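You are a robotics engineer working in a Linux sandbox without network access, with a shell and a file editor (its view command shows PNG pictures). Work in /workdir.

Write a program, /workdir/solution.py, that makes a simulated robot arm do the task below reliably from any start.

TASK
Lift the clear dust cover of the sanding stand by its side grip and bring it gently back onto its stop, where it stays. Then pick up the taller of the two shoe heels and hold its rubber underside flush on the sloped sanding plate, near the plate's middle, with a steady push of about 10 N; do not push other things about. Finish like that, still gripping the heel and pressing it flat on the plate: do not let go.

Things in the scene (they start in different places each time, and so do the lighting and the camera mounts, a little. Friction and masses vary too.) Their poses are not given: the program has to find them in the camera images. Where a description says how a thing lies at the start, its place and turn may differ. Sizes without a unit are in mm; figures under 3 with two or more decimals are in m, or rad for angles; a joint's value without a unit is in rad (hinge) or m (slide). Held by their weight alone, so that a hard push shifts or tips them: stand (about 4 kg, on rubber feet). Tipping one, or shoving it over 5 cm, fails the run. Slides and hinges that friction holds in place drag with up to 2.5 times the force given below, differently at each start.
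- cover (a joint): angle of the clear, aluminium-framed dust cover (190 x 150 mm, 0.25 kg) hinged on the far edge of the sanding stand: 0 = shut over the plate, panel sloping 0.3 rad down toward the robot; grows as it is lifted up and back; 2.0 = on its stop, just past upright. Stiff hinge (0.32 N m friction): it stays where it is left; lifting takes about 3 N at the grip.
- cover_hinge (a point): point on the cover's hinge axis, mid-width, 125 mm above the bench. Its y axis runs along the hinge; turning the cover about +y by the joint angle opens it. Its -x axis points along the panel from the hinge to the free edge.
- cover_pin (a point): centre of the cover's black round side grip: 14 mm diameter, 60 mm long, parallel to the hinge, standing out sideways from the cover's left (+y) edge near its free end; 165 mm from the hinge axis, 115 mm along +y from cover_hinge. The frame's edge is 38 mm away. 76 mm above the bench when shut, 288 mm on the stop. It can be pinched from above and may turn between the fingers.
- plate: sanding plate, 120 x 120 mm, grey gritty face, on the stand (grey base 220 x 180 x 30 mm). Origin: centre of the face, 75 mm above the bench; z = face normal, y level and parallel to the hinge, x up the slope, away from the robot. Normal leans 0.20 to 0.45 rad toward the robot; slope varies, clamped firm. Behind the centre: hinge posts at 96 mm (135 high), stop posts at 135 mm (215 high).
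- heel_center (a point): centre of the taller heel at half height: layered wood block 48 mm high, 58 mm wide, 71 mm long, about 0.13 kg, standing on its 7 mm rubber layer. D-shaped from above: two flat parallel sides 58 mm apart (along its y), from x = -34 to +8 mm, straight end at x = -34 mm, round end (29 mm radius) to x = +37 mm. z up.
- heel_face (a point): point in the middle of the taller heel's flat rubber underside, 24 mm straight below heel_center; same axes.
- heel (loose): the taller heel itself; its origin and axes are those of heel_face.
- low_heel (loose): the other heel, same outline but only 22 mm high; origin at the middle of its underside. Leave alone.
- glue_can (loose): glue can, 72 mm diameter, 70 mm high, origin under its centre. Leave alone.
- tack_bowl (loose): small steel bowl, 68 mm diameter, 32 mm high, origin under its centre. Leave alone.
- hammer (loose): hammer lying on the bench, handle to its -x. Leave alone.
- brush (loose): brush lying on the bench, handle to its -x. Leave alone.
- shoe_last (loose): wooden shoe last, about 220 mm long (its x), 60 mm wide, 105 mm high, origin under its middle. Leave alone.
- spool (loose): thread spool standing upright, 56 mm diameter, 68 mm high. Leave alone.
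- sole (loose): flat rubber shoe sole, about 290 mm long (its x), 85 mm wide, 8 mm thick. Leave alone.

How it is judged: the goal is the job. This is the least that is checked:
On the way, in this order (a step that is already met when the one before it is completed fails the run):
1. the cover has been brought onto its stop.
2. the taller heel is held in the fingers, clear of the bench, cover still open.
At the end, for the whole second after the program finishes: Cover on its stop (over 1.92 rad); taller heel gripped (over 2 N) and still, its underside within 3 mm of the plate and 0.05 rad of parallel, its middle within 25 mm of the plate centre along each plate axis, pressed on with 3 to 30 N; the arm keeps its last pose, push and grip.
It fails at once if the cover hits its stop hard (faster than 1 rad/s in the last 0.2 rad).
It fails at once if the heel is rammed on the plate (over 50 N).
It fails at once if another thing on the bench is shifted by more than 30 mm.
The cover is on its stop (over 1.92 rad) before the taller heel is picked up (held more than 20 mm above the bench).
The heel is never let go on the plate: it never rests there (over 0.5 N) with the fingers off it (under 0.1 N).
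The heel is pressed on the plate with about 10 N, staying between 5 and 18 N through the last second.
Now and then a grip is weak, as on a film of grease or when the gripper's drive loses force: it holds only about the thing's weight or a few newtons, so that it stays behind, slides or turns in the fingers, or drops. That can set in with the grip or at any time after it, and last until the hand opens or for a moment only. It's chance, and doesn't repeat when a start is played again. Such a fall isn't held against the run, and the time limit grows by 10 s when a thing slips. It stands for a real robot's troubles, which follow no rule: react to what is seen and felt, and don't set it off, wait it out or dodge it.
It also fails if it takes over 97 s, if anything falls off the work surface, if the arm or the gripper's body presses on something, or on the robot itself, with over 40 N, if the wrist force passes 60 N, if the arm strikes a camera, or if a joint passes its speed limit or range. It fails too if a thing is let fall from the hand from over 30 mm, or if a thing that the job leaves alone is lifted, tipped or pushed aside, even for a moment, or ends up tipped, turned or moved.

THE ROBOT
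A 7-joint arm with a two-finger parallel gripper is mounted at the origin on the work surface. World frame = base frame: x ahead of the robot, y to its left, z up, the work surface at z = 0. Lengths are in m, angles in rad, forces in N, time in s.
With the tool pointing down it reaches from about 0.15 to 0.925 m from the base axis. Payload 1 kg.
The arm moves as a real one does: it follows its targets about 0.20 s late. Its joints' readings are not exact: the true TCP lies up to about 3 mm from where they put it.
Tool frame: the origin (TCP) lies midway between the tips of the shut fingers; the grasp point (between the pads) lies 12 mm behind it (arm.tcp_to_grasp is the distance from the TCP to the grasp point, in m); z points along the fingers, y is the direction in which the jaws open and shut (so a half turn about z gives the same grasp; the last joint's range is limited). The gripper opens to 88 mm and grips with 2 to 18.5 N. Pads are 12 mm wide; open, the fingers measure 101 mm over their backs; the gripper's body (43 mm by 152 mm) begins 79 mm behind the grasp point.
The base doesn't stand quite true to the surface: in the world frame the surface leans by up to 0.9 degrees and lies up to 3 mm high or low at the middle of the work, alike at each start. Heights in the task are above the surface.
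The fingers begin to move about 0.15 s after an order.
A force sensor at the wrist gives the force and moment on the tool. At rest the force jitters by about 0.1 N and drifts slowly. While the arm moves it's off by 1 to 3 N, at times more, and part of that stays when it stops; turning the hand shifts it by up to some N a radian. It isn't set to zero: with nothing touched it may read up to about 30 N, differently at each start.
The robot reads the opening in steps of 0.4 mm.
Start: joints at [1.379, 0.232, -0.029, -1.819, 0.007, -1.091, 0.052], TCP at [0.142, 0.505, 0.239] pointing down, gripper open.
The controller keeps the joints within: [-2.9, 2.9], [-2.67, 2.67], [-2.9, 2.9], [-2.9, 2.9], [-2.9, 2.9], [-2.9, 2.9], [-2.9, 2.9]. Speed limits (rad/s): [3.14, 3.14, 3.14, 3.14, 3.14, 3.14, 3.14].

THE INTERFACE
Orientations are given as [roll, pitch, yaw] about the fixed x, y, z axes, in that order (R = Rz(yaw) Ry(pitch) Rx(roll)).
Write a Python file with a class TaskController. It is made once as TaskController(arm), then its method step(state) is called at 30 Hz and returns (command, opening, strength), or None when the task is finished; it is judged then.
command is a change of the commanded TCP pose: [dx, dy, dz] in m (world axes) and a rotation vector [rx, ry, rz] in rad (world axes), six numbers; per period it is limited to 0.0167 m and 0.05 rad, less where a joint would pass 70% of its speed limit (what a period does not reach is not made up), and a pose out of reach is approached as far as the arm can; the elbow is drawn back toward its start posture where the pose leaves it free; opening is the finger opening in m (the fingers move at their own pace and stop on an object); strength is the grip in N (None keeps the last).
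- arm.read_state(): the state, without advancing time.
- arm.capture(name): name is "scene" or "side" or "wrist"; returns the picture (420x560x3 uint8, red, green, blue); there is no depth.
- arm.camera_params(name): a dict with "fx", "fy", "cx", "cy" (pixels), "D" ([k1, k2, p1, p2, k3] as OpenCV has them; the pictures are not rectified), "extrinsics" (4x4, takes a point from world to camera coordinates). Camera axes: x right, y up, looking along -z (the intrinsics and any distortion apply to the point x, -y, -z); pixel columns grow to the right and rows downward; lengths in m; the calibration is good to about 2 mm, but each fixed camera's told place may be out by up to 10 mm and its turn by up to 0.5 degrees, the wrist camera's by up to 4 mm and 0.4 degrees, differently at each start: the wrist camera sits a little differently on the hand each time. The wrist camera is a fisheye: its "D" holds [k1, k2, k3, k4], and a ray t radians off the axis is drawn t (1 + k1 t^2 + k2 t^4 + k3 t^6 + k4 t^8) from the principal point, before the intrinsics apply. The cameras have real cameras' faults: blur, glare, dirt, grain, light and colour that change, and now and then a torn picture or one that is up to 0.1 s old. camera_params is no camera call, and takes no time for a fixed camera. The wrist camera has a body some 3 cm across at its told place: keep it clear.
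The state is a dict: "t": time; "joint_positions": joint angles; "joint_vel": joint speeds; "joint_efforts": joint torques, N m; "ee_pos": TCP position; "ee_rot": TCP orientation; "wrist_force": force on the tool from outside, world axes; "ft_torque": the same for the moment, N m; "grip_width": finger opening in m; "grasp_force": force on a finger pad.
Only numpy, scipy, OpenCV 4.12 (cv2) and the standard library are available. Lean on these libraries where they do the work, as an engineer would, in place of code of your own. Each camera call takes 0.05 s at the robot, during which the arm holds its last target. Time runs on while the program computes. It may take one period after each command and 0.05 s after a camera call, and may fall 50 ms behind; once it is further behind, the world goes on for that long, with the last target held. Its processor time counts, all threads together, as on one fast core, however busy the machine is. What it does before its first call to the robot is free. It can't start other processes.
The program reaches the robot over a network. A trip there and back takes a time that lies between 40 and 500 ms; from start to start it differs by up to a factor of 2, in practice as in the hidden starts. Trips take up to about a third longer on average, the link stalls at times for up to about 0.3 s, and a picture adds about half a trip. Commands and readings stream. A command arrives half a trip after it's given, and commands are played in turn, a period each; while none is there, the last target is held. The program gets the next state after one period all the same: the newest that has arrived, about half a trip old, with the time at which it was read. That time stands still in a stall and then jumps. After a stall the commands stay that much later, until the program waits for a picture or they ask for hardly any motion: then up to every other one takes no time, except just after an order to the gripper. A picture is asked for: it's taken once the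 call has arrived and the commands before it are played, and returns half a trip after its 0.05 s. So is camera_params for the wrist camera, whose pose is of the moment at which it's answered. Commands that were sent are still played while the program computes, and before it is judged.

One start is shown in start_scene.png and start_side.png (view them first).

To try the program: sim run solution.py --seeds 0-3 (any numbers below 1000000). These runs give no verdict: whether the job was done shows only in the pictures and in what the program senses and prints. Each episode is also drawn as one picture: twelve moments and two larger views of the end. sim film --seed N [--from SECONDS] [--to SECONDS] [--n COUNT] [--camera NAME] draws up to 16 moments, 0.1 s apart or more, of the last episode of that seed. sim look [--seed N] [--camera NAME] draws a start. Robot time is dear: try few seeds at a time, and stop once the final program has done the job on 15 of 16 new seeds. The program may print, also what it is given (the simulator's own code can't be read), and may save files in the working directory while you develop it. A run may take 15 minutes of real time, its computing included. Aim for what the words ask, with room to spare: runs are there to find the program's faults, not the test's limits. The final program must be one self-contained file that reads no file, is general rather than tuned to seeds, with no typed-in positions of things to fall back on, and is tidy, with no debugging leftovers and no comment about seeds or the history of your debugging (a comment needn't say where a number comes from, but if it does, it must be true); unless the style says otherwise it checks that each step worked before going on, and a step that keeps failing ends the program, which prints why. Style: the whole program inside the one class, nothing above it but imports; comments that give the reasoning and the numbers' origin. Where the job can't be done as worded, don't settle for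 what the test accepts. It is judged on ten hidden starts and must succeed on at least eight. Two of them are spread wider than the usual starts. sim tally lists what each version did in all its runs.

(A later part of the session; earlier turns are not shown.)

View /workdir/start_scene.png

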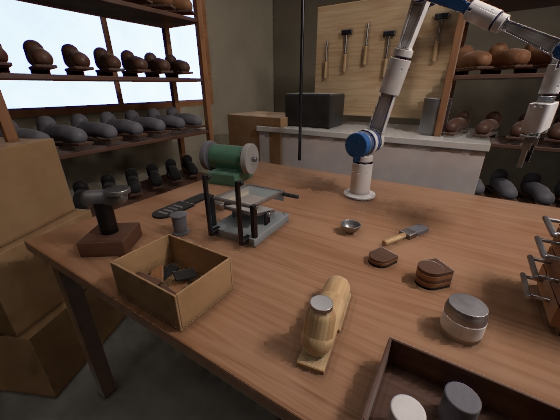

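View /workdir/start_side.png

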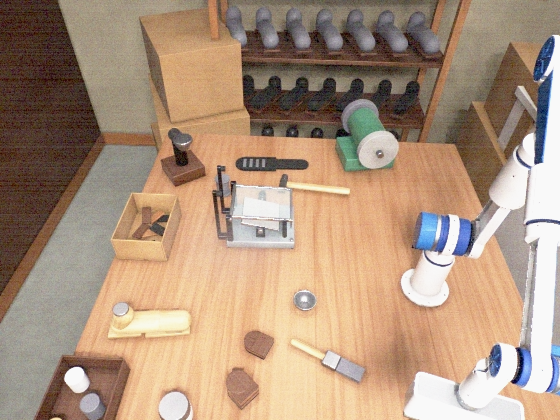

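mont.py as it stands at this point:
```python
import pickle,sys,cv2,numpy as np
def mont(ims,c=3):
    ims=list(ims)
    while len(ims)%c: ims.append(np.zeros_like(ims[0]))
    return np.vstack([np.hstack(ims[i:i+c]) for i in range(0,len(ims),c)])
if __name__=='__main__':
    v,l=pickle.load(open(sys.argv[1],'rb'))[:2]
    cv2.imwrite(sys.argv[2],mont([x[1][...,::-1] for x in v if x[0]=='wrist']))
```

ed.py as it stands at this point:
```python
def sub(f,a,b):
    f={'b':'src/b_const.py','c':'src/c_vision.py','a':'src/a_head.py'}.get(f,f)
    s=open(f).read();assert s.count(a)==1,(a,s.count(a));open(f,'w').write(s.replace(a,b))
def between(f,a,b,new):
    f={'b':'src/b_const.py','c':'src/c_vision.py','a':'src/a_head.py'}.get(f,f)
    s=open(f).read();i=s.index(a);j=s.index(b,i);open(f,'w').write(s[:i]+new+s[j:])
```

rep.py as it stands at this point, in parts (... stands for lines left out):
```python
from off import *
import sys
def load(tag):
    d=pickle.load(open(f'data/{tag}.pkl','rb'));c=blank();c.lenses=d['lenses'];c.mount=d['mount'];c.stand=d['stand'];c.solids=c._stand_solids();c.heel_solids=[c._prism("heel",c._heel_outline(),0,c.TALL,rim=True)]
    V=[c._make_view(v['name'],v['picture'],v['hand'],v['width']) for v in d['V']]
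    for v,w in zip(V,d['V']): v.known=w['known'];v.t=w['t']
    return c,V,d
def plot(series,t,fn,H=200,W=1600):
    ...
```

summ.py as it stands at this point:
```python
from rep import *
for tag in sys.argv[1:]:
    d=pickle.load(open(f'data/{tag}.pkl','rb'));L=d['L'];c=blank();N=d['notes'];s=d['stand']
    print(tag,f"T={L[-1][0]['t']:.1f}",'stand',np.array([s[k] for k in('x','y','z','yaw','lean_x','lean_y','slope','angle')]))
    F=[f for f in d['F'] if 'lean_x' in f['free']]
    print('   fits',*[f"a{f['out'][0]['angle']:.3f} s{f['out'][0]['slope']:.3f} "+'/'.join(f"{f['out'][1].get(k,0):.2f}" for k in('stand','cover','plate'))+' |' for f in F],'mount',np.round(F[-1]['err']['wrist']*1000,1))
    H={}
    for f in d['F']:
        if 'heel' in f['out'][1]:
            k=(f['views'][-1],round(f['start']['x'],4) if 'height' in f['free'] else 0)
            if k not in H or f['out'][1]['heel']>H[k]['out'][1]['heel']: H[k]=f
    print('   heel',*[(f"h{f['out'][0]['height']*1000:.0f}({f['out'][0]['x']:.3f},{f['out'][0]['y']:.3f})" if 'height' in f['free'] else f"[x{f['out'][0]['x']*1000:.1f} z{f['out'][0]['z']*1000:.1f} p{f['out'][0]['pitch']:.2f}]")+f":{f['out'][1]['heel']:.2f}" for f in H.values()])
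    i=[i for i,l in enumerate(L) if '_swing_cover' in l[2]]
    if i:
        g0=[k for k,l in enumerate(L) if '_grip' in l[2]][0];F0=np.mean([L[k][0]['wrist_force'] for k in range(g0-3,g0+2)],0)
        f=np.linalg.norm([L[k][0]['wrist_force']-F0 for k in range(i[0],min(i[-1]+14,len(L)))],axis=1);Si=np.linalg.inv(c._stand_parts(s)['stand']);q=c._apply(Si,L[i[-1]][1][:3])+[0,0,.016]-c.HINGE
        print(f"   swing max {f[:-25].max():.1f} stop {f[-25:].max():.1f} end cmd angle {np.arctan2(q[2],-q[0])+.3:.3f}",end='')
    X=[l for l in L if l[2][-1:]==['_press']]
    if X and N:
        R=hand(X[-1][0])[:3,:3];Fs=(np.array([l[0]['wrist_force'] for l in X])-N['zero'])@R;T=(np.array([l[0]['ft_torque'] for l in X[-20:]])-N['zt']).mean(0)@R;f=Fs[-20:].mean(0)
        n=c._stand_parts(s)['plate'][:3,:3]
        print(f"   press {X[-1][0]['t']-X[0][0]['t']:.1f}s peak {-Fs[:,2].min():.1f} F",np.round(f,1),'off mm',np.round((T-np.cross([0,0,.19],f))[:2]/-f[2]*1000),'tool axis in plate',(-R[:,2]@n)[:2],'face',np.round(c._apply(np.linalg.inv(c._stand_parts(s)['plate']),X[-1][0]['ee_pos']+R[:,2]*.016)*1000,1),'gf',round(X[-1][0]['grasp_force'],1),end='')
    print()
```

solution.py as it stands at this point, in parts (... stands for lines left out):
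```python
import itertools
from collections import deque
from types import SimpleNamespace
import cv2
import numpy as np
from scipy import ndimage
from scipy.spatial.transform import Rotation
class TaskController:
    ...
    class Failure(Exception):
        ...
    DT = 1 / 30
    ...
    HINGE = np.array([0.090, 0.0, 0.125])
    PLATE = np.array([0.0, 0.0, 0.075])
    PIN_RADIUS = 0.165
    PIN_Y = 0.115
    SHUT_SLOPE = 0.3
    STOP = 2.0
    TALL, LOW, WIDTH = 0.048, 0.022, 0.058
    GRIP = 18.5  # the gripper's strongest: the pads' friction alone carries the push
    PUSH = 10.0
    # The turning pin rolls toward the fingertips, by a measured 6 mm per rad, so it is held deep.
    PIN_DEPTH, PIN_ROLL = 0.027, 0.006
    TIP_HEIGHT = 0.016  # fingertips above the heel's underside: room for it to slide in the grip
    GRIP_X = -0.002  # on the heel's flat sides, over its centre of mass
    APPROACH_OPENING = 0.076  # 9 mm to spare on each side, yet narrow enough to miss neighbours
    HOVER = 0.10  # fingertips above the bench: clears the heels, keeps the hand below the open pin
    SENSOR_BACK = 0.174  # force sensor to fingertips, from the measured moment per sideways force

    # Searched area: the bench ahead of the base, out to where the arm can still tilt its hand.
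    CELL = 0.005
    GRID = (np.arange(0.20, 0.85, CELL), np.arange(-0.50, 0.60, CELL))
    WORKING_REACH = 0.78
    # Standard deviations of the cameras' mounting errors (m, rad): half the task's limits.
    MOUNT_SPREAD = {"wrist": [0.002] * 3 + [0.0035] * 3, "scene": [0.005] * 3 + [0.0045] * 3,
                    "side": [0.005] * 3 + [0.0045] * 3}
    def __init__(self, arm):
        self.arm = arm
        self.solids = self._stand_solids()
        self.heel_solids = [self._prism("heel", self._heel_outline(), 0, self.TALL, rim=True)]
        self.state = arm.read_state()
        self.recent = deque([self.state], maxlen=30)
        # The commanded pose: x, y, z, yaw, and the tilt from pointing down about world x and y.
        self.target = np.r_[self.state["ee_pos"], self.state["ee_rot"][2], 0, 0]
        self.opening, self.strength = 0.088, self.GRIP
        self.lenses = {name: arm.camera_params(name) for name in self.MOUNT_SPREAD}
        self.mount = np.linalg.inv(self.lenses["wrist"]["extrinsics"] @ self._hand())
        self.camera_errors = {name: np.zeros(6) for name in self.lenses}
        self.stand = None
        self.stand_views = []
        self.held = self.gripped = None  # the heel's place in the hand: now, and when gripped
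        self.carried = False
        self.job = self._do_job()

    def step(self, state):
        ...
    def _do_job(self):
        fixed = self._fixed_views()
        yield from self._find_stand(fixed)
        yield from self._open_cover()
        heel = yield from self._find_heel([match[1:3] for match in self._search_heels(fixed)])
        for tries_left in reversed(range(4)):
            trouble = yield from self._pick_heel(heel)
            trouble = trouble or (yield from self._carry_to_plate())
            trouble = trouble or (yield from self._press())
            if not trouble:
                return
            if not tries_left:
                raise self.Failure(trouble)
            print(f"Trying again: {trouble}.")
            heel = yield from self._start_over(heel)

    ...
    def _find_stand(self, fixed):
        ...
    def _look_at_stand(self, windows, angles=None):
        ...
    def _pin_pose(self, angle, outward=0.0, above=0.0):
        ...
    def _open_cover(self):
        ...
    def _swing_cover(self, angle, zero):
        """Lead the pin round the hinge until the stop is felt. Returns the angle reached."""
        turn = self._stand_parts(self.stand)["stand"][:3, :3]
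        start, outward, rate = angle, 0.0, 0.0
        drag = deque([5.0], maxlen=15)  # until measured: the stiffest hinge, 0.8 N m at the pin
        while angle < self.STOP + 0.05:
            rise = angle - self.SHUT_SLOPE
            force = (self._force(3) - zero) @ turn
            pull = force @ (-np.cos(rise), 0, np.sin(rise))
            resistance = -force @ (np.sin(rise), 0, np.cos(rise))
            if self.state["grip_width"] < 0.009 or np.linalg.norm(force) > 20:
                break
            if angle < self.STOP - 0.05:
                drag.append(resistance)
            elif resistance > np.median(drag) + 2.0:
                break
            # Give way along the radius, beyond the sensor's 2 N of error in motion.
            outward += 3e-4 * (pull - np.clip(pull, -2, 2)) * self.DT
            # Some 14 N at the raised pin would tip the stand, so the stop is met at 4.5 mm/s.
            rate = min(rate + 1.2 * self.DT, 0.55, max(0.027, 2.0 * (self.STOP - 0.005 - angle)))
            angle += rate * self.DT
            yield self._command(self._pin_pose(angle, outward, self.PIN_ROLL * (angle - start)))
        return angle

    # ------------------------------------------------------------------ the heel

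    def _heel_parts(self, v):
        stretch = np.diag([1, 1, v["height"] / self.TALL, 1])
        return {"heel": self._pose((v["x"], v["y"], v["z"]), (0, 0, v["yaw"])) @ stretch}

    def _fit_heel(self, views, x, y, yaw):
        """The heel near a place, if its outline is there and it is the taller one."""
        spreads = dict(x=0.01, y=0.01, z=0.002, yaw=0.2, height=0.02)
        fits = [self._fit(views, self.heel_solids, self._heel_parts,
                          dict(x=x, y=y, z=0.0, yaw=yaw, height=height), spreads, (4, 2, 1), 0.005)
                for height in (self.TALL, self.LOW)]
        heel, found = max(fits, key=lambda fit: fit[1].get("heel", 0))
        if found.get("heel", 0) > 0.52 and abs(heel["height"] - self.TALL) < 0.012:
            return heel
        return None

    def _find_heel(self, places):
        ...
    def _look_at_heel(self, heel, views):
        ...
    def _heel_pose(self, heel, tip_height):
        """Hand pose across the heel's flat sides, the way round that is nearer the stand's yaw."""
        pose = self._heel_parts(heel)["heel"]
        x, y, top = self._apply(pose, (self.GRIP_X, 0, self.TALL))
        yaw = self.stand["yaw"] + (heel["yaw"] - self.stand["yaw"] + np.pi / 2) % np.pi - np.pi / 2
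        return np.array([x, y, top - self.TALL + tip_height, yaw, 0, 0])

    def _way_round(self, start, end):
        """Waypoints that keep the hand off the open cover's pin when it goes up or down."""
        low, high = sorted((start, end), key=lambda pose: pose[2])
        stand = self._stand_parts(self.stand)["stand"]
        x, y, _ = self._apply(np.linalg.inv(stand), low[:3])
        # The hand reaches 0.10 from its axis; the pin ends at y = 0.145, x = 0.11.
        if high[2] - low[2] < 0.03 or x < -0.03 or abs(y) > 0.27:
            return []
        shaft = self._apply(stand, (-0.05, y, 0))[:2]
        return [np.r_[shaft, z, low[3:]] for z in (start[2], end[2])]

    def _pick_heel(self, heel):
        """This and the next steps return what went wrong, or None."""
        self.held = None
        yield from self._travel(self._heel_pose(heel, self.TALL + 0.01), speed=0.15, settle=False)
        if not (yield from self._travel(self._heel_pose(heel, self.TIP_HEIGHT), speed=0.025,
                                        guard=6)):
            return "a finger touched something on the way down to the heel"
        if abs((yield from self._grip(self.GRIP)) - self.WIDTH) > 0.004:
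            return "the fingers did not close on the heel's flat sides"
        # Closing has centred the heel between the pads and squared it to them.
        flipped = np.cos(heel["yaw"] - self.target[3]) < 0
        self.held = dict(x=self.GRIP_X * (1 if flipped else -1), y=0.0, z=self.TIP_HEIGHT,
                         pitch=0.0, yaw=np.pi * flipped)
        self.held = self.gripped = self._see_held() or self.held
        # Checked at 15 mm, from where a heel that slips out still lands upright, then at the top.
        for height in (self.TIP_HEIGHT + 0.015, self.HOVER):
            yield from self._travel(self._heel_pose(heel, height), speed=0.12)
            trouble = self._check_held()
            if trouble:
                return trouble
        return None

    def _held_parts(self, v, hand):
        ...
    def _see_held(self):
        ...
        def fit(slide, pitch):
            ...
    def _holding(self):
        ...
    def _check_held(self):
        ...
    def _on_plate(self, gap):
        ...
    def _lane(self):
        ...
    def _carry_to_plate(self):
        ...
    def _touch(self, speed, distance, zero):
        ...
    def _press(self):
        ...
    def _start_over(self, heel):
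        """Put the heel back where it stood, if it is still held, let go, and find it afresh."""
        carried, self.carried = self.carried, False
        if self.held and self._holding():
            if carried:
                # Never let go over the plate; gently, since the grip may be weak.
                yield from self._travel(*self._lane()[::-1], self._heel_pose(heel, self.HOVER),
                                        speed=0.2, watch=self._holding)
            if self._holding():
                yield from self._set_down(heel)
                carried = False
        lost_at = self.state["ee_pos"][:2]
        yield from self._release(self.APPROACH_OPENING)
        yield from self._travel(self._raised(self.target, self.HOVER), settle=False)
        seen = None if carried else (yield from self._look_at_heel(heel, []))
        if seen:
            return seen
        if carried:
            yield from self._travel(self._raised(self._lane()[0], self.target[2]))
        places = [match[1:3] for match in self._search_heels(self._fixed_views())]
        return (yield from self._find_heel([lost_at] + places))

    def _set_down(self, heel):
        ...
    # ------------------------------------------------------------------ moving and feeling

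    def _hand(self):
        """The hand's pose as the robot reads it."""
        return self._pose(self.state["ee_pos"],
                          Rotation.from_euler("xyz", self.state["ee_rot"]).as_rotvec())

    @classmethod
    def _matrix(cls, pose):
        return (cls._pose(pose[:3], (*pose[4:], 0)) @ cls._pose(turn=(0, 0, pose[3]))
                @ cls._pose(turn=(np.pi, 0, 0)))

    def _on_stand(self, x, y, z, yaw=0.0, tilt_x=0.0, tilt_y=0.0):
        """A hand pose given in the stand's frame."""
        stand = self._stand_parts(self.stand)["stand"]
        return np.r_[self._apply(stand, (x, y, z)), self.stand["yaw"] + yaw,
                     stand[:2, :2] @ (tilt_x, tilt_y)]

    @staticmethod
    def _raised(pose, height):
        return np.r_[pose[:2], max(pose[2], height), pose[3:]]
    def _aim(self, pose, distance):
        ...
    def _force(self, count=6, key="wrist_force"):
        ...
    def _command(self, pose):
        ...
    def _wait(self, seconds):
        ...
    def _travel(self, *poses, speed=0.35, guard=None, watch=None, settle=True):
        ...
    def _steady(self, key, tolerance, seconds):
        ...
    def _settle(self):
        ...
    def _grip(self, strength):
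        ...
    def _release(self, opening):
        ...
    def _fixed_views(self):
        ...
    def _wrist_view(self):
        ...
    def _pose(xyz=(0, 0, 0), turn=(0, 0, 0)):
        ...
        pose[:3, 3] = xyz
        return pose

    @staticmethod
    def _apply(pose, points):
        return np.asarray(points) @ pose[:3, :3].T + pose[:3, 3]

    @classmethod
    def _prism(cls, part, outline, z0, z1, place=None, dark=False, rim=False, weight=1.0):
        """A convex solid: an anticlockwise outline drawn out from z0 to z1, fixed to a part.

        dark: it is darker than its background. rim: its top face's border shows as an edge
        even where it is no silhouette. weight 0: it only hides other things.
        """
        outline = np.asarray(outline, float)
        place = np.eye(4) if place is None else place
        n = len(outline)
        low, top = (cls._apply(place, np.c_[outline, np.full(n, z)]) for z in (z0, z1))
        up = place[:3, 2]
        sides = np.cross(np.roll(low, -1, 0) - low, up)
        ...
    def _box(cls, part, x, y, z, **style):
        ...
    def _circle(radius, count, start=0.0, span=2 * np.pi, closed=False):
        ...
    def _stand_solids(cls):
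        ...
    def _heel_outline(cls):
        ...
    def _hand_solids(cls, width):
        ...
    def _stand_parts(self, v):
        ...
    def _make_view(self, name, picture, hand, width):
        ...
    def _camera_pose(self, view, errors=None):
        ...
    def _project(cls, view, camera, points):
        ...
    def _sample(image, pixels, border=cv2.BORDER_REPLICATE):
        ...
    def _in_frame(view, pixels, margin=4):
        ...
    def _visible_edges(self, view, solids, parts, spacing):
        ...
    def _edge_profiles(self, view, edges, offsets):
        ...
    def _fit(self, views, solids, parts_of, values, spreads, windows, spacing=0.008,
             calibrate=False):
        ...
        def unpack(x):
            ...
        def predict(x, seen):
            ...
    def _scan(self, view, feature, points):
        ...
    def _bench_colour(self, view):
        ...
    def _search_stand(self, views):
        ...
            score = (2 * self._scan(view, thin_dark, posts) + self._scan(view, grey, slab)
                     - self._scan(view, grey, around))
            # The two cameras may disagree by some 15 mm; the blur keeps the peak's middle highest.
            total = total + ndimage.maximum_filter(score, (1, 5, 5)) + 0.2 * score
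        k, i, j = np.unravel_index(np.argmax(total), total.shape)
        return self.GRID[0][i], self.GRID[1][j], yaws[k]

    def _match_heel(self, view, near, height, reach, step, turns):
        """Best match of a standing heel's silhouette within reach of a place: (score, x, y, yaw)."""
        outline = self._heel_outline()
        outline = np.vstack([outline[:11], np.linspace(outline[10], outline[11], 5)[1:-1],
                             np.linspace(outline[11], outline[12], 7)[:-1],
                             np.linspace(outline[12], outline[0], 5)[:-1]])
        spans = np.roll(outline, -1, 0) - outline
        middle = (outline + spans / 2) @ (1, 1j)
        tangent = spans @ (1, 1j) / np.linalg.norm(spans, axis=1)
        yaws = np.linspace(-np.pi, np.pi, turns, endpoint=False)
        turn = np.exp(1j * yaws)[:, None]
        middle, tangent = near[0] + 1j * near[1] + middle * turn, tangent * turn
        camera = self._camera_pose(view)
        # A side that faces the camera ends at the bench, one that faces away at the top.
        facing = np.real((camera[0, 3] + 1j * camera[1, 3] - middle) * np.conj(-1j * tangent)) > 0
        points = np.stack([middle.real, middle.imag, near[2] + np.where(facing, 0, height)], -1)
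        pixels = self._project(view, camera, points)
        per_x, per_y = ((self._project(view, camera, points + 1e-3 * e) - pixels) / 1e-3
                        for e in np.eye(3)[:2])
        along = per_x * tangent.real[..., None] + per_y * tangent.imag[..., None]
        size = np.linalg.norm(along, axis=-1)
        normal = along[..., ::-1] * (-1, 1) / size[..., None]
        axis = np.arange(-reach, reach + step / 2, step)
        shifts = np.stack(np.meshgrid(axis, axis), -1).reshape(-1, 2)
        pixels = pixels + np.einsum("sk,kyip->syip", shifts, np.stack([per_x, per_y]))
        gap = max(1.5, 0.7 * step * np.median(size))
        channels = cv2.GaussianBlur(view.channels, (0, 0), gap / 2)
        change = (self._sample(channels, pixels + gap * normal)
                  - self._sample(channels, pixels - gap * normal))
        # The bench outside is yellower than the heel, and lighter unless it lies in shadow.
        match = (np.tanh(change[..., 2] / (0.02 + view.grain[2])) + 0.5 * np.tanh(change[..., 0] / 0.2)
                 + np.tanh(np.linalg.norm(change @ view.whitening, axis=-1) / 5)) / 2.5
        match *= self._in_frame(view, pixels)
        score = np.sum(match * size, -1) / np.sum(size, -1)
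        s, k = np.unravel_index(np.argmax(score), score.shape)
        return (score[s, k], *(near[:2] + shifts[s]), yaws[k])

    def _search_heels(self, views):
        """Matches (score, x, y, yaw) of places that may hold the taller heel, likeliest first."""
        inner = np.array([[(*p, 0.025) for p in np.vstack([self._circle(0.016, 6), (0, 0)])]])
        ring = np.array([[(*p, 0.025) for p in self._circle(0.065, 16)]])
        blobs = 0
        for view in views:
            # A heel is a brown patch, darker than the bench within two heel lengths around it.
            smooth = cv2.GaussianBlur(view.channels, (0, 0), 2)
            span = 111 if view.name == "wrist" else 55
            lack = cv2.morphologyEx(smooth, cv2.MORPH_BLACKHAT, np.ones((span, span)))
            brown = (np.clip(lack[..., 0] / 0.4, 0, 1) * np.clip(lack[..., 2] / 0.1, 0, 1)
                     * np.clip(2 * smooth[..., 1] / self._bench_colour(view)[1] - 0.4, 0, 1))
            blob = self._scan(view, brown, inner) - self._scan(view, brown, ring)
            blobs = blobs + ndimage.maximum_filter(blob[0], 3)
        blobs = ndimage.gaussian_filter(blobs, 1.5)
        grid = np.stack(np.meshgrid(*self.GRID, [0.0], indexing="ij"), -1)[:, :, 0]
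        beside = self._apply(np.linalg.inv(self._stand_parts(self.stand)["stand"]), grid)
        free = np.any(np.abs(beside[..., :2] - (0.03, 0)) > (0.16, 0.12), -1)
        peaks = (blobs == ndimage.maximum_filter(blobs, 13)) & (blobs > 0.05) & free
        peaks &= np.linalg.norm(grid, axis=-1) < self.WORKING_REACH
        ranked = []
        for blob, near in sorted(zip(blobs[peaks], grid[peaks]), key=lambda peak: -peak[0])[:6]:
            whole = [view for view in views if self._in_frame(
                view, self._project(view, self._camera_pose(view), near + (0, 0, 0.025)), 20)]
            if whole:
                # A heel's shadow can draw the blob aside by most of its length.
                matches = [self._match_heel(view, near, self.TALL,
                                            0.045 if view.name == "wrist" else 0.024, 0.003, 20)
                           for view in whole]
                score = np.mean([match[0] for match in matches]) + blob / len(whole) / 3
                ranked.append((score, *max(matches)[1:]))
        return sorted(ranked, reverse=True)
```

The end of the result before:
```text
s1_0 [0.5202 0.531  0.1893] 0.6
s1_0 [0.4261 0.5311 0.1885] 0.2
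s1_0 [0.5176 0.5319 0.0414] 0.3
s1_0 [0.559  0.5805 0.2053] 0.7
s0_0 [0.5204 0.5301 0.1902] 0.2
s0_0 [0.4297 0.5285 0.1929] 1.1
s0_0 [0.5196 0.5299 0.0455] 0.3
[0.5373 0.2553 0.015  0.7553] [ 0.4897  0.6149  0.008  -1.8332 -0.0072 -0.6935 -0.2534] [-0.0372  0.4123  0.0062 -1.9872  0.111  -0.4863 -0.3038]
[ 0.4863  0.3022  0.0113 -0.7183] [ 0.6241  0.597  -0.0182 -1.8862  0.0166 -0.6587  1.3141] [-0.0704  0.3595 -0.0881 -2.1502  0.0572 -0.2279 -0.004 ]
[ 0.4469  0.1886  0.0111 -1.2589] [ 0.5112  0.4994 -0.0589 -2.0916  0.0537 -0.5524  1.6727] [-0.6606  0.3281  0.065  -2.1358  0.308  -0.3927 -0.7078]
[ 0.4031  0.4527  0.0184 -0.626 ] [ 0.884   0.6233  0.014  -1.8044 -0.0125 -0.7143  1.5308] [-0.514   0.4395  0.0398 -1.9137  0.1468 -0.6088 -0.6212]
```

```bash
cd /workdir; mkdir -p looks; time (for s in $(seq 100 179); do f=$(sim look --seed $s --camera scene | sed 's/picture: //'); mv $f looks/scene_$s.png; done); python3 - <<'E'
import cv2,numpy as np
from mont import mont
ims=[]
for s in range(100,180):
    im=cv2.imread(f'looks/scene_{s}.png')[200:350,340:560].copy();cv2.putText(im,str(s),(2,14),0,.5,(255,255,0),2);ims.append(im)
cv2.imwrite('o0.png',mont(ims,9))
E
python3 rep.py s3_0 22 38 >/dev/null; cp o1.png o2.png; python3 - <<'E'
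import cv2,numpy as np
from mont import mont
ims=[]
for s in range(100,180):
    im=cv2.imread(f'looks/scene_{s}.png')[200:350,340:560].copy();cv2.putText(im,str(s),(2,14),0,.5,(255,255,0),2);ims.append(im)
cv2.imwrite('o0.png',mont(ims,9))
E
```

View /workdir/o0.png

View /workdir/o2.png

```text

real	5m49.696s
user	0m3.547s
sys	0m0.934s
```

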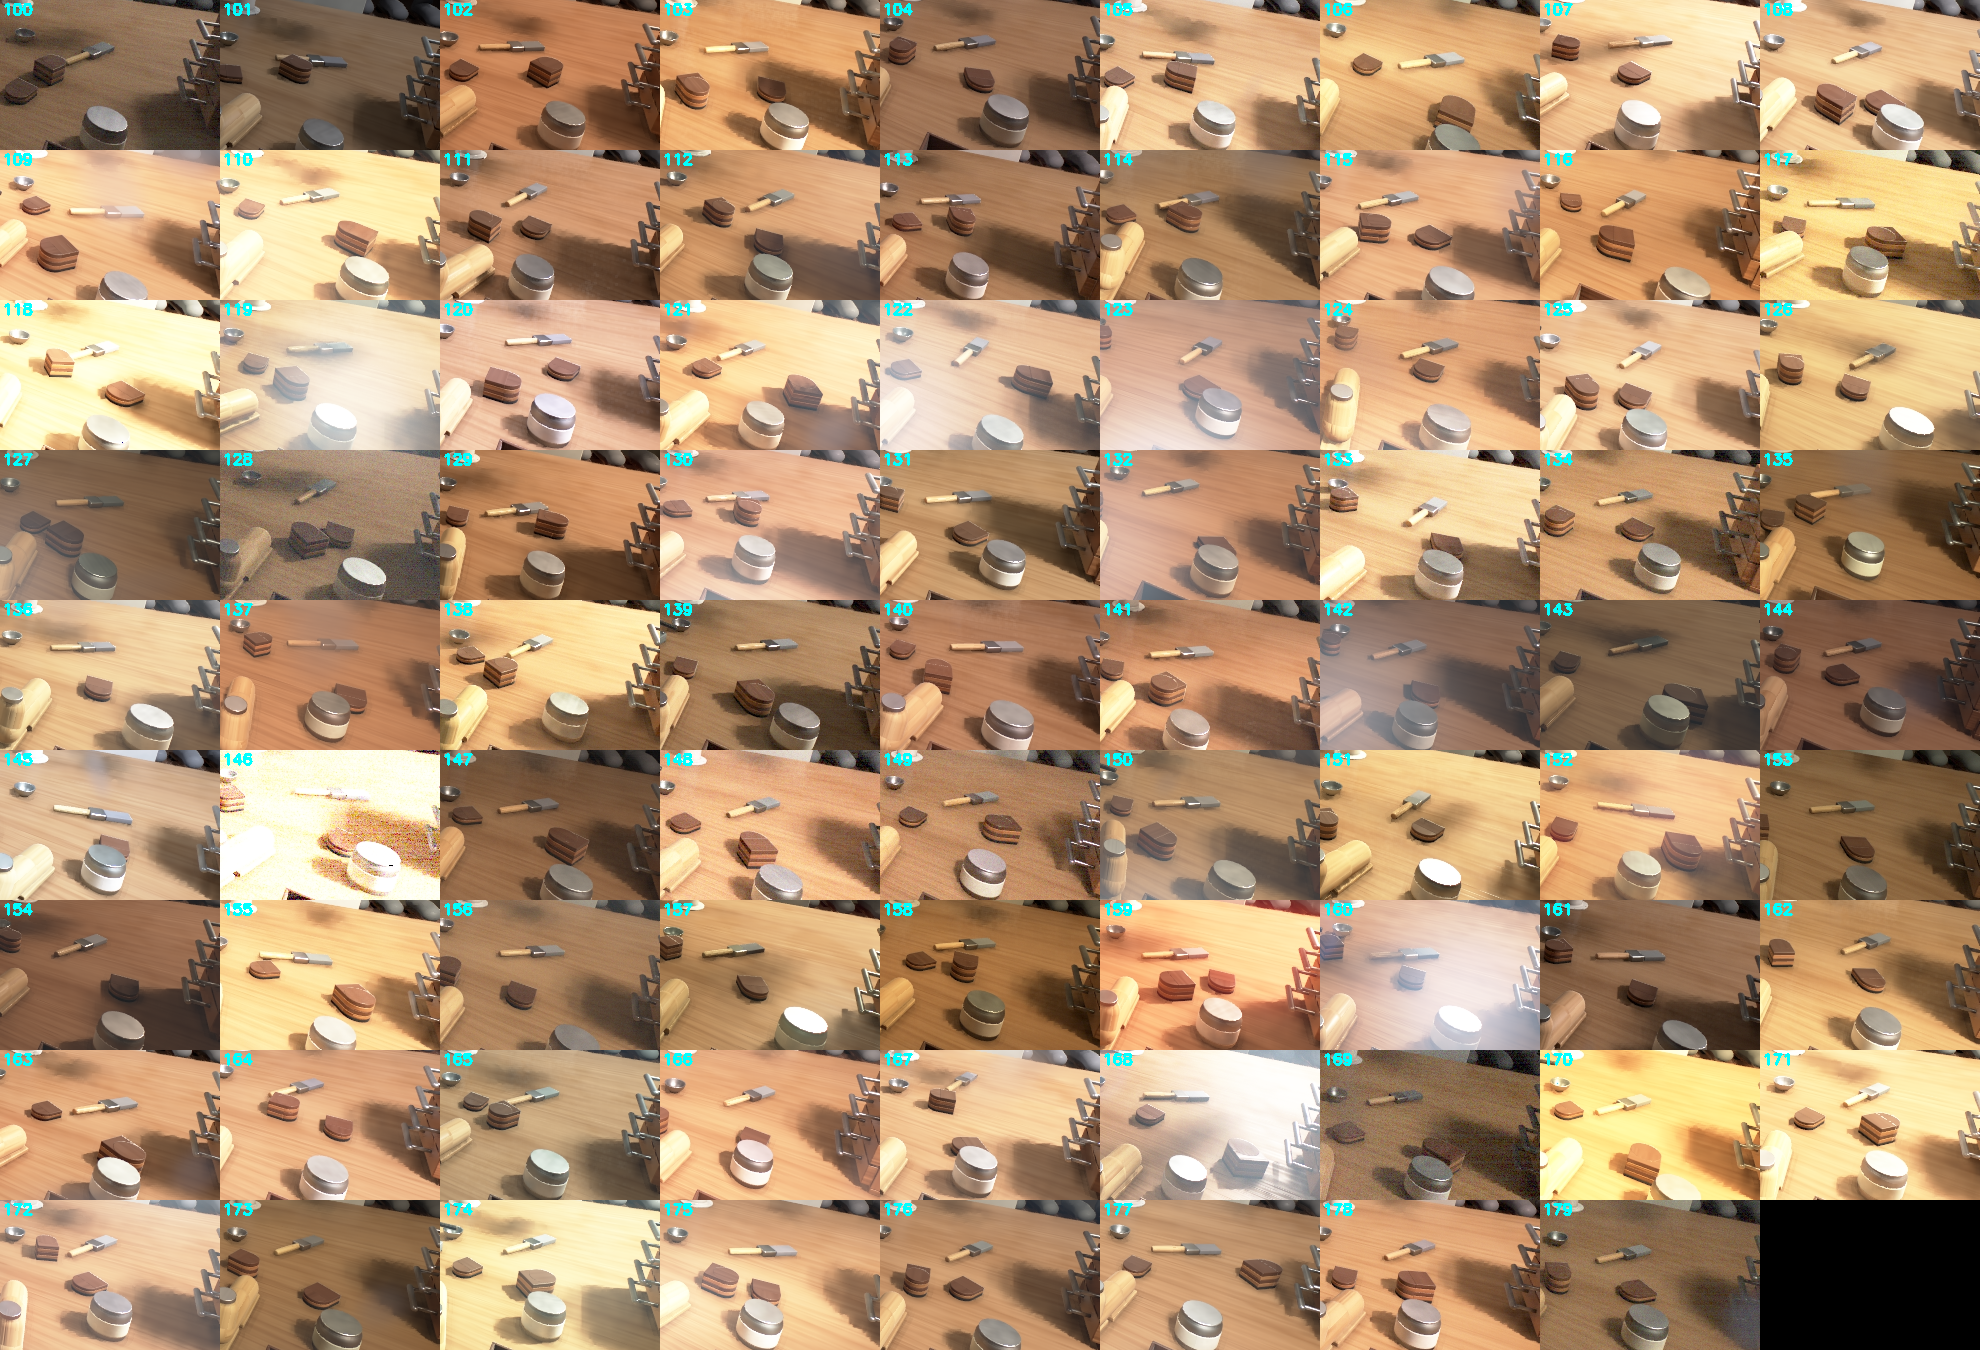

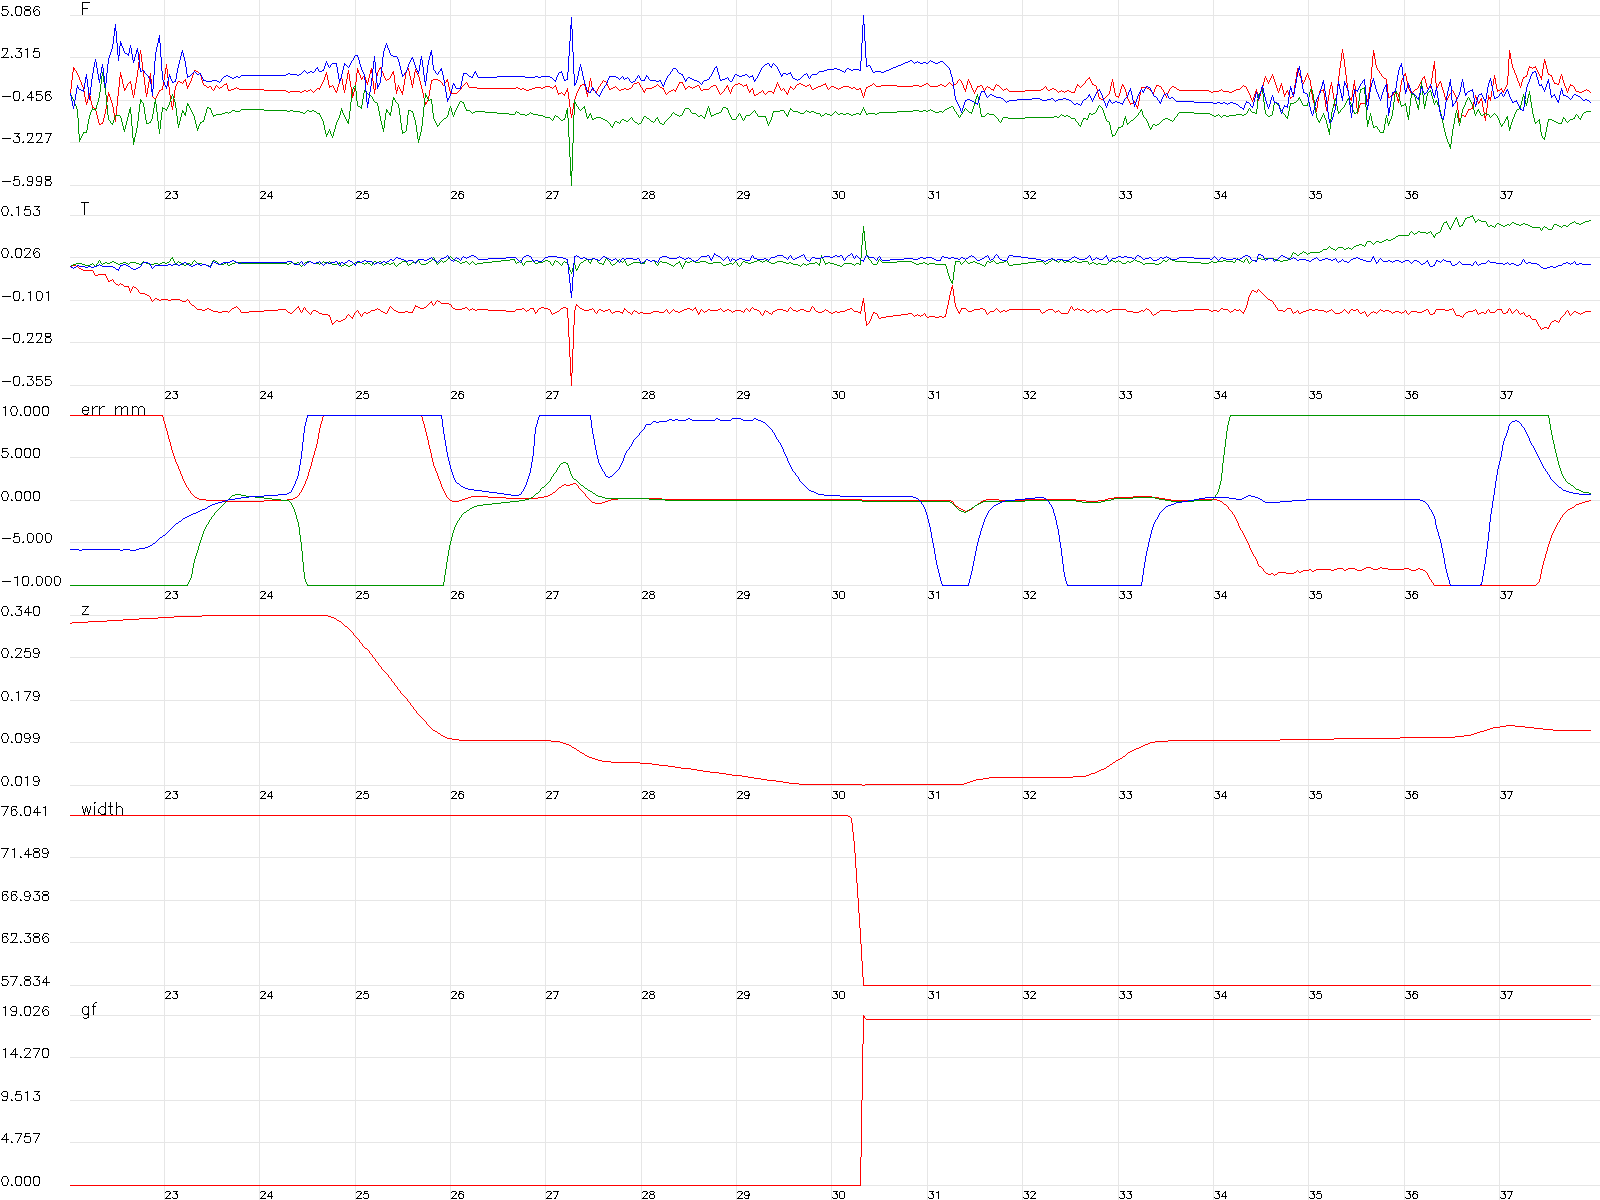

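```bash
cd /workdir; python3 - <<'E'
from ed import *
sub('b','''        self.heel_solids = [self._prism("heel", self._heel_outline(), 0, self.TALL, rim=True)]
''','''        self.heel_solids = self._heel_solids()
''')
sub('c','''    @classmethod
    def _hand_solids''','''    @classmethod
    def _heel_solids(cls):
        """The rubber layer and the wood are separate, as the line between them is a strong edge."""
        return [cls._prism("heel", cls._heel_outline(), 0, 0.007),
                cls._prism("heel", cls._heel_outline(), 0.007, cls.TALL, rim=True)]

    @classmethod
    def _hand_solids''')
sub('rep.py','[c._prism("heel",c._heel_outline(),0,c.TALL,rim=True)]','c._heel_solids()')
# several hypotheses
sub('c','''    def _match_heel(self, view, near, height, reach, step, turns):
        """Best match of a standing heel's silhouette within reach of a place: (score, x, y, yaw)."""''','''    def _match_heel(self, view, near, reach, step, turns):
        """The best distinct matches (score, x, y, yaw) of the taller heel's silhouette nearby."""''')
sub('c','np.where(facing, 0, height)','np.where(facing, 0, self.TALL)')
sub('c','''        s, k = np.unravel_index(np.argmax(score), score.shape)
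        return (score[s, k], *(near[:2] + shifts[s]), yaws[k])
''','''        cube = score.reshape(len(axis), len(axis), turns)
        peaks = cube == ndimage.maximum_filter(cube, (7, 7, 5), mode=("nearest", "nearest", "wrap"))
        return sorted(((score[s, k], *(near[:2] + shifts[s]), yaws[k])
                       for s, k in np.argwhere(peaks.reshape(score.shape))), reverse=True)[:4]
''')
between('c','    def _search_heels','        inner = np','''    def _search_heels(self, views):
        """Places that may hold the taller heel, likeliest first; for each, its best matches."""
''')
between('c','                # A heel\'s shadow can draw','        return sorted(ranked','''                # A heel's shadow can draw the blob aside by most of its length.
                reach = 0.045 if whole[0].name == "wrist" else 0.024
                matches = [self._match_heel(view, near, reach, 0.003, 24) for view in whole]
                score = np.mean([best[0][0] for best in matches]) + blob / len(whole) / 3
                ranked.append((score, max(matches)))
''')
sub('c','return sorted(ranked, reverse=True)','return [matches for _, matches in sorted(ranked, reverse=True)]')
between('b','    def _fit_heel','    def _way_round','''    def _fit_heel(self, views, matches):
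        """The heel that fits best, if its outline is really there and it is the taller one."""
        spreads = dict(x=0.01, y=0.01, z=0.002, yaw=0.2, height=0.02)
        fits = [self._fit(views, self.heel_solids, self._heel_parts,
                          dict(x=x, y=y, z=0.0, yaw=yaw, height=height), spreads, (4, 2, 1), 0.005)
                for _, x, y, yaw in matches for height in (self.TALL, self.LOW)]
        heel, found = max(fits, key=lambda fit: fit[1].get("heel", 0))
        # Heels were seen to score 0.65 to 0.85, shadows and other things up to about 0.5.
        if found.get("heel", 0) > 0.55 and abs(heel["height"] - self.TALL) < 0.012:
            return heel
        return None

    def _heel_places(self, views):
        return [matches[0][1:3] for matches in self._search_heels(views)]

    def _find_heel(self, places):
        """Look down on the likeliest places from high up, then closely at what seems to be it."""
        self.opening = self.APPROACH_OPENING
        for x, y in places[:4]:
            survey = self._aim(np.array([x, y, 0.02, self.stand["yaw"], 0, 0]), 0.47)
            yield from self._travel(*self._way_round(self.target, survey), survey)
            wide = self._wrist_view()
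            for matches in self._search_heels([wide])[:3]:
                heel = self._fit_heel([wide], matches)
                heel = heel and (yield from self._look_at_heel(heel, [wide]))
                if heel:
                    return heel
        raise self.Failure("the taller heel is not to be found standing on the bench")

    def _look_at_heel(self, heel, views):
        above = self._heel_pose(heel, self.HOVER)
        yield from self._travel(*self._way_round(self.target, above), above)
        near = np.array([heel["x"], heel["y"], heel["z"]])
        for _ in range(2):
            view = self._wrist_view()
            seen = self._fit_heel(views + [view], self._match_heel(view, near, 0.02, 0.002, 48))
            if seen:
                return seen
        return None

    def _heel_pose(self, heel, tip_height, lean=None):
        """Hand pose across the heel's flat sides, the way round that is nearer the stand's yaw.

        Unless a lean is given, the hand leans just enough to stay inside SIDE_LIMIT.
        """
        if lean is None:
            lean = next((lean for lean in np.arange(0, 0.3, 0.05)
                         if self._overreach(heel, lean) <= 0), 0.3)
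        yaw = self.stand["yaw"] + (heel["yaw"] - self.stand["yaw"] + np.pi / 2) % np.pi - np.pi / 2
        pose = np.r_[self._apply(self._heel_parts(heel)["heel"], (self.GRIP_X, 0, self.TALL)),
                     yaw, lean, 0]
        # It leans about a point 13 mm under the heel's top, and is raised for the lower finger.
        pose[2] -= 0.013
        depth = self.TALL - 0.013 - tip_height - 0.02 * lean
        return pose + np.r_[depth * self._matrix(pose)[:3, 2], 0, 0, 0]

    def _overreach(self, heel, lean=0.0):
        """How far the gripper's body or the camera would pass SIDE_LIMIT in gripping the heel."""
        hand = self._matrix(self._heel_pose(heel, self.TIP_HEIGHT, lean))
        body = self._apply(hand, list(itertools.product((-0.022, 0.022), (-0.076, 0.076), [-0.091])))
        return max(body[:, 1].max(), (hand @ self.mount)[1, 3] + 0.025) - self.SIDE_LIMIT

''')
sub('b','[match[1:3] for match in self._search_heels(fixed)]','self._heel_places(fixed)')
sub('b','''        places = [match[1:3] for match in self._search_heels(self._fixed_views())]
        return (yield from self._find_heel([lost_at] + places))''','''        return (yield from self._find_heel([lost_at] + self._heel_places(self._fixed_views())))''')
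sub('b','''            trouble = yield from self._pick_heel(heel)
''','''            heel = yield from self._draw_clear(heel)
            trouble = yield from self._pick_heel(heel)
''')
between('b','    def _pick_heel','        if abs((yield from self._grip(self.GRIP))','''    def _straddle(self, heel):
        """Lower the open fingers round the heel, slowly enough to stop on a touch."""
        yield from self._travel(self._heel_pose(heel, self.TALL + 0.012), speed=0.15)
        return (yield from self._travel(self._heel_pose(heel, self.TIP_HEIGHT), speed=0.025,
                                        guard=6))

    def _draw_clear(self, heel):
        """A heel too near the cabinet for an upright hand is first drawn in with a leaning one."""
        for tries_left in reversed(range(4)):
            if self._overreach(heel) <= 0:
                return heel
            if not tries_left:
                raise self.Failure("the heel could not be drawn clear of the cabinet")
            shift = self._overreach(heel) + 0.012
            self.opening, self.held = 0.088, None
            if (yield from self._straddle(heel)):
                yield from self._grip(8.0)
                steps = ((0, 0.005), (shift, 0.005), (shift, 0.001))
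                yield from self._travel(*(self.target + (0, -dy, dz, 0, 0, 0) for dy, dz in steps),
                                        speed=0.04)
                heel = {**heel, "y": heel["y"] - shift}
                yield from self._release(0.088)
            back = -0.05 * self._matrix(self.target)[:3, 2]
            yield from self._travel(self.target + np.r_[back, 0, 0, 0], speed=0.1, settle=False)
            heel = yield from self._start_over(heel)

    def _pick_heel(self, heel):
        """This and the next steps return what went wrong, or None."""
        self.held = None
        if not (yield from self._straddle(heel)):
            return "the hand touched something on the way down to the heel"
''')
sub('b','    SENSOR_BACK =','''    # The cell's left boundary for the hand: a fixed cabinet's handles begin at y = 0.525
    # (triangulated from wrist pictures) and are as high as the gripper's body at a pick.
    SIDE_LIMIT = 0.513
    SENSOR_BACK =''')
sub('b','''            yield self._command(self._pin_pose(angle, outward, self.PIN_ROLL * (angle - start)))
        return angle''','''            yield self._command(self._pin_pose(angle, outward, self.PIN_ROLL * (angle - start)))
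        # The target runs ahead of the hand; taking that back eases the push on the stop.
        yield self._command(self._pin_pose(angle - 0.3 * rate, outward,
                                           self.PIN_ROLL * (angle - start)))
        return angle''')
E
cat > t4.py <<'E'
from rep import *
for tag in sys.argv[1:]:
    c,V,d=load(tag);c.camera_errors=d['F'][-1]['err'];print(tag,np.round(c._heel_places(V[:2])[:3],2).tolist())
    hf={}
    for f in d['F']:
        if 'heel' in f['out'][1]: hf.setdefault(f['views'][-1],f)
    fit=c._fit;log=[]
    def F(*a,**k):
        r=fit(*a,**k);log.append(r);return r
    c._fit=F
    for i,f in hf.items():
        if 'height' in f['free'] and V[i].hand[2,3]>.2:
            t=time.process_time();R=c._search_heels([V[i]])
            for m in R[:3]:
                log.clear();h=c._fit_heel([V[i]],m);b=max(log,key=lambda r:r[1].get('heel',0));print('  ',i,bool(h),fmt(b[0]),fmt(b[1]))
            print('   t',time.process_time()-t)
        elif 'pitch' in f['free']:
            c._wrist_view=lambda:V[i];c.held=f['start'];log.clear();h=c._see_held();print('  ',i,fmt(h) if h else None,fmt(log[0][1]),len(log))
E
python3 t4.py s1_0 s1_1 s0_0 s2_0 s3_0
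```

```text
s1_0 [[0.52, 0.25], [0.51, 0.35], [0.46, -0.34]]
   6 True x=0.5353 y=0.2546 z=0.0002 yaw=-2.3803 height=0.0430 heel=0.8321
   6 False x=0.5147 y=0.3536 z=0.0001 yaw=0.2718 height=0.0228 heel=0.7553
   6 False x=0.3931 y=0.6195 z=-0.0004 yaw=0.5526 height=0.0291 heel=0.4908
   t 1.016671784
   7 False x=0.5145 y=0.3548 z=0.0001 yaw=0.2595 height=0.0196 heel=0.8312
   7 True x=0.5355 y=0.2558 z=0.0001 yaw=-2.3786 height=0.0468 heel=0.8282
   7 False x=0.6113 y=0.4268 z=0.0005 yaw=-3.2264 height=0.0340 heel=0.4347
   t 0.9866006279999997
   8 True x=0.5370 y=0.2559 z=0.0007 yaw=-2.3739 height=0.0449 heel=0.8312
   8 False x=0.5152 y=0.3546 z=0.0002 yaw=0.2616 height=0.0207 heel=0.8166
   8 False x=0.3161 y=0.0629 z=0.0006 yaw=0.1911 height=0.0104 heel=0.7649
   t 0.7830320800000004
s1_1 [[0.52, 0.25], [0.51, 0.35], [0.46, -0.34]]
   6 True x=0.5351 y=0.2545 z=0.0002 yaw=-2.3871 height=0.0418 heel=0.8285
   6 False x=0.5149 y=0.3537 z=0.0000 yaw=0.2643 height=0.0219 heel=0.7506
   6 False x=0.4340 y=0.6289 z=0.0001 yaw=0.0184 height=0.0189 heel=0.5298
   t 0.8906655560000001
   8 x=-0.0021 y=0.0005 z=0.0164 pitch=-0.0431 yaw=3.1416 heel=0.7433 1
   9 x=-0.0021 y=0.0005 z=0.0165 pitch=-0.0432 yaw=3.1416 heel=0.7435 1
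   10 x=-0.0018 y=0.0005 z=0.0164 pitch=-0.0816 yaw=3.1416 heel=0.7236 1
   11 x=-0.0017 y=0.0004 z=0.0158 pitch=-0.0750 yaw=3.1416 heel=0.7473 1
s0_0 [[0.48, 0.3], [0.55, 0.41], [0.5, -0.32]]
   6 True x=0.4892 y=0.3024 z=0.0003 yaw=-0.7202 height=0.0433 heel=0.8683
   6 False x=0.5914 y=0.4040 z=0.0014 yaw=-0.7717 height=0.0106 heel=0.8015
   6 False x=0.4705 y=0.5764 z=0.0006 yaw=-0.0339 height=0.0258 heel=0.6029
   t 1.032994447
   7 True x=0.4865 y=0.3004 z=0.0008 yaw=-0.7326 height=0.0361 heel=0.8175
   7 False x=0.5893 y=0.4019 z=-0.0000 yaw=-0.7611 height=0.0214 heel=0.7896
   7 False x=0.2894 y=0.3481 z=0.0000 yaw=2.7023 height=0.0011 heel=0.5125
   t 0.8950652200000002
   9 x=0.0031 y=0.0016 z=0.0137 pitch=0.0006 yaw=0.0000 heel=0.7191 1
   10 x=0.0031 y=0.0016 z=0.0136 pitch=-0.0011 yaw=0.0000 heel=0.7334 1
   11 x=0.0032 y=0.0016 z=0.0134 pitch=-0.0020 yaw=0.0000 heel=0.7711 1
   12 x=0.0027 y=0.0019 z=0.0140 pitch=-0.0137 yaw=0.0000 heel=0.7258 1
s2_0 [[0.54, 0.38], [0.45, 0.19], [0.68, 0.41]]
   6 True x=0.4492 y=0.1893 z=0.0000 yaw=-1.2501 height=0.0469 heel=0.7689
   6 False x=0.5086 y=0.3859 z=0.0001 yaw=0.2391 height=0.0227 heel=0.7423
   6 False x=0.2661 y=0.2929 z=0.0001 yaw=-2.4229 height=0.0004 heel=0.6636
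   t 0.73265621
   8 x=0.0037 y=0.0008 z=0.0124 pitch=0.0067 yaw=0.0000 heel=0.7544 1
   9 x=0.0037 y=0.0009 z=0.0125 pitch=0.0080 yaw=0.0000 heel=0.8148 1
   10 x=0.0038 y=0.0009 z=0.0121 pitch=0.0044 yaw=0.0000 heel=0.8393 1
   11 x=0.0037 y=0.0009 z=0.0127 pitch=-0.0137 yaw=0.0000 heel=0.7746 1
s3_0 [[0.48, 0.16], [0.33, 0.45], [0.2, -0.47]]
   6 True x=0.4052 y=0.4558 z=0.0004 yaw=-0.6155 height=0.0485 heel=0.8622
   6 False x=0.4824 y=0.1588 z=0.0001 yaw=0.0288 height=0.0216 heel=0.8383
   6 False x=0.2832 y=0.3405 z=-0.0006 yaw=-0.7668 height=0.0005 heel=0.6645
   t 0.5625117109999991
   8 x=0.0025 y=0.0009 z=0.0174 pitch=-0.0141 yaw=0.0000 heel=0.8559 1
   9 x=0.0025 y=0.0010 z=0.0174 pitch=-0.0135 yaw=0.0000 heel=0.8553 1
   10 x=0.0024 y=0.0009 z=0.0178 pitch=-0.0143 yaw=0.0000 heel=0.8347 1
   11 x=0.0021 y=0.0010 z=0.0178 pitch=-0.0220 yaw=0.0000 heel=0.7529 1
```

```bash
cd /workdir; python3 - <<'E'
from ed import *
between('b','        spreads = dict(x=0.01, y=0.01, z=0.002, yaw=0.2, height=0.02)','        heel, found = max','''        spreads = dict(x=0.01, y=0.01, z=0.003, yaw=0.2)
        fits = [self._fit(views, self.heel_solids, self._heel_parts,
                          dict(x=x, y=y, z=0.0, yaw=yaw, height=height), spreads, (4, 2, 1), 0.005)
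                for _, x, y, yaw in matches for height in (self.TALL, self.LOW)]
''')
sub('b','abs(heel["height"] - self.TALL) < 0.012','heel["height"] == self.TALL')
sub('t4.py',"'height' in f['free'] and V[i].hand[2,3]>.2:","'height' in f['start'] and V[i].hand[2,3]<.2:\n            h=f['start'];m=c._match_heel(V[i],np.array([h['x'],h['y'],0]),.02,.002,48)\n            for vs in ([V[j] for j in f['views']],[V[i]]):\n                log.clear();h=c._fit_heel(vs,m);print('   close',fmt(h or {}),S(log))\n        elif 'height' in f['start']:")
sub('t4.py',"fmt(b[1]))","S(log))")
sub('t4.py',"from rep import *","from rep import *\nS=lambda log:[round(float(max(r[1].get('heel',0) for r in log[k::2])),3) for k in (0,1)]")
sub('t4.py',"elif 'pitch' in f['free']","elif 0")
sub('summ.py',"""f"h{f['out'][0]['height']*1000:.0f}(""","""f"h{f['out'][0]['height']*1000:.0f}z{f['out'][0]['z']*1000:.0f}(""")
s=open('summ.py').read().replace("'height' in f['free']","'height' in f['start']").replace("round(f['start']['x'],4)","(round(f['start']['x']/.15),round(f['start']['y']/.1))");open('summ.py','w').write(s)
E
python3 t4.py s1_0 s1_1 s0_0 s2_0 s3_0
```

```text
s1_0 [[0.52, 0.25], [0.51, 0.35], [0.46, -0.34]]
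   6 True x=0.5357 y=0.2544 z=-0.0008 yaw=-2.3812 height=0.0480 [0.809, 0.746]
   6 False x=0.5147 y=0.3536 z=0.0004 yaw=0.2737 height=0.0220 [0.528, 0.755]
   6 False x=0.3902 y=0.6238 z=-0.0004 yaw=0.5523 height=0.0220 [0.454, 0.467]
   t 1.083949284
   7 False x=0.5145 y=0.3548 z=-0.0005 yaw=0.2594 height=0.0220 [0.72, 0.828]
   7 True x=0.5356 y=0.2559 z=-0.0004 yaw=-2.3771 height=0.0480 [0.826, 0.724]
   7 False x=0.6119 y=0.4260 z=0.0014 yaw=-3.1949 height=0.0220 [0.394, 0.415]
   t 1.0801595060000002
   8 True x=0.5374 y=0.2563 z=-0.0003 yaw=-2.3719 height=0.0480 [0.803, 0.7]
   8 False x=0.5157 y=0.3548 z=0.0002 yaw=0.2653 height=0.0220 [0.643, 0.807]
   8 False x=0.3154 y=0.0630 z=0.0010 yaw=0.2018 height=0.0220 [0.681, 0.692]
   t 1.0092758529999997
s1_1 [[0.52, 0.25], [0.51, 0.35], [0.46, -0.34]]
   6 True x=0.5353 y=0.2544 z=-0.0017 yaw=-2.3855 height=0.0480 [0.82, 0.762]
   6 False x=0.5148 y=0.3537 z=-0.0000 yaw=0.2642 height=0.0220 [0.498, 0.75]
   6 False x=0.4352 y=0.6279 z=0.0016 yaw=0.0062 height=0.0480 [0.528, 0.527]
   t 1.106833794
   close x=0.5358 y=0.2539 z=-0.0011 yaw=-2.3851 height=0.0480 [0.756, 0.625]
   close x=0.5359 y=0.2536 z=-0.0011 yaw=-2.3810 height=0.0480 [0.685, 0.534]
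s0_0 [[0.48, 0.3], [0.55, 0.41], [0.5, -0.32]]
   6 True x=0.4894 y=0.3024 z=-0.0013 yaw=-0.7221 height=0.0480 [0.864, 0.724]
   6 False x=0.5893 y=0.4006 z=0.0007 yaw=-0.7698 height=0.0220 [0.643, 0.742]
   6 False x=0.4744 y=0.5776 z=0.0004 yaw=0.0026 height=0.0220 [0.489, 0.596]
   t 0.953419308
   7 True x=0.4899 y=0.3033 z=-0.0011 yaw=-0.7565 height=0.0480 [0.803, 0.746]
   7 False x=0.5893 y=0.4018 z=-0.0001 yaw=-0.7614 height=0.0220 [0.668, 0.792]
   7 False x=0.2940 y=0.3332 z=0.0011 yaw=2.3218 height=0.0220 [0.32, 0.478]
   t 0.8893747980000004
   close x=0.4879 y=0.3009 z=-0.0043 yaw=-0.7167 height=0.0480 [0.771, 0.692]
   close x=0.4883 y=0.3000 z=-0.0019 yaw=-0.7161 height=0.0480 [0.792, 0.636]
s2_0 [[0.54, 0.38], [0.45, 0.19], [0.68, 0.41]]
   6 True x=0.4493 y=0.1895 z=-0.0003 yaw=-1.2514 height=0.0480 [0.772, 0.677]
   6 False x=0.5085 y=0.3859 z=0.0002 yaw=0.2390 height=0.0220 [0.639, 0.744]
   6 False x=0.2687 y=0.2932 z=0.0003 yaw=-2.5066 height=0.0220 [0.419, 0.462]
   t 0.8155763
   close x=0.4475 y=0.1868 z=-0.0049 yaw=-1.2482 height=0.0480 [0.75, 0.647]
   close x=0.4476 y=0.1854 z=-0.0015 yaw=-1.2547 height=0.0480 [0.797, 0.681]
s3_0 [[0.48, 0.16], [0.33, 0.45], [0.2, -0.47]]
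   6 True x=0.4053 y=0.4556 z=0.0011 yaw=-0.6196 height=0.0480 [0.86, 0.678]
   6 False x=0.4824 y=0.1588 z=0.0000 yaw=0.0289 height=0.0220 [0.653, 0.838]
   6 False x=0.2836 y=0.3390 z=-0.0003 yaw=-0.8239 height=0.0220 [0.561, 0.585]
   t 0.641810511000001
   close x=0.4050 y=0.4513 z=0.0033 yaw=-0.6273 height=0.0480 [0.72, 0.627]
   close x=0.4043 y=0.4515 z=0.0006 yaw=-0.6187 height=0.0480 [0.802, 0.586]
```

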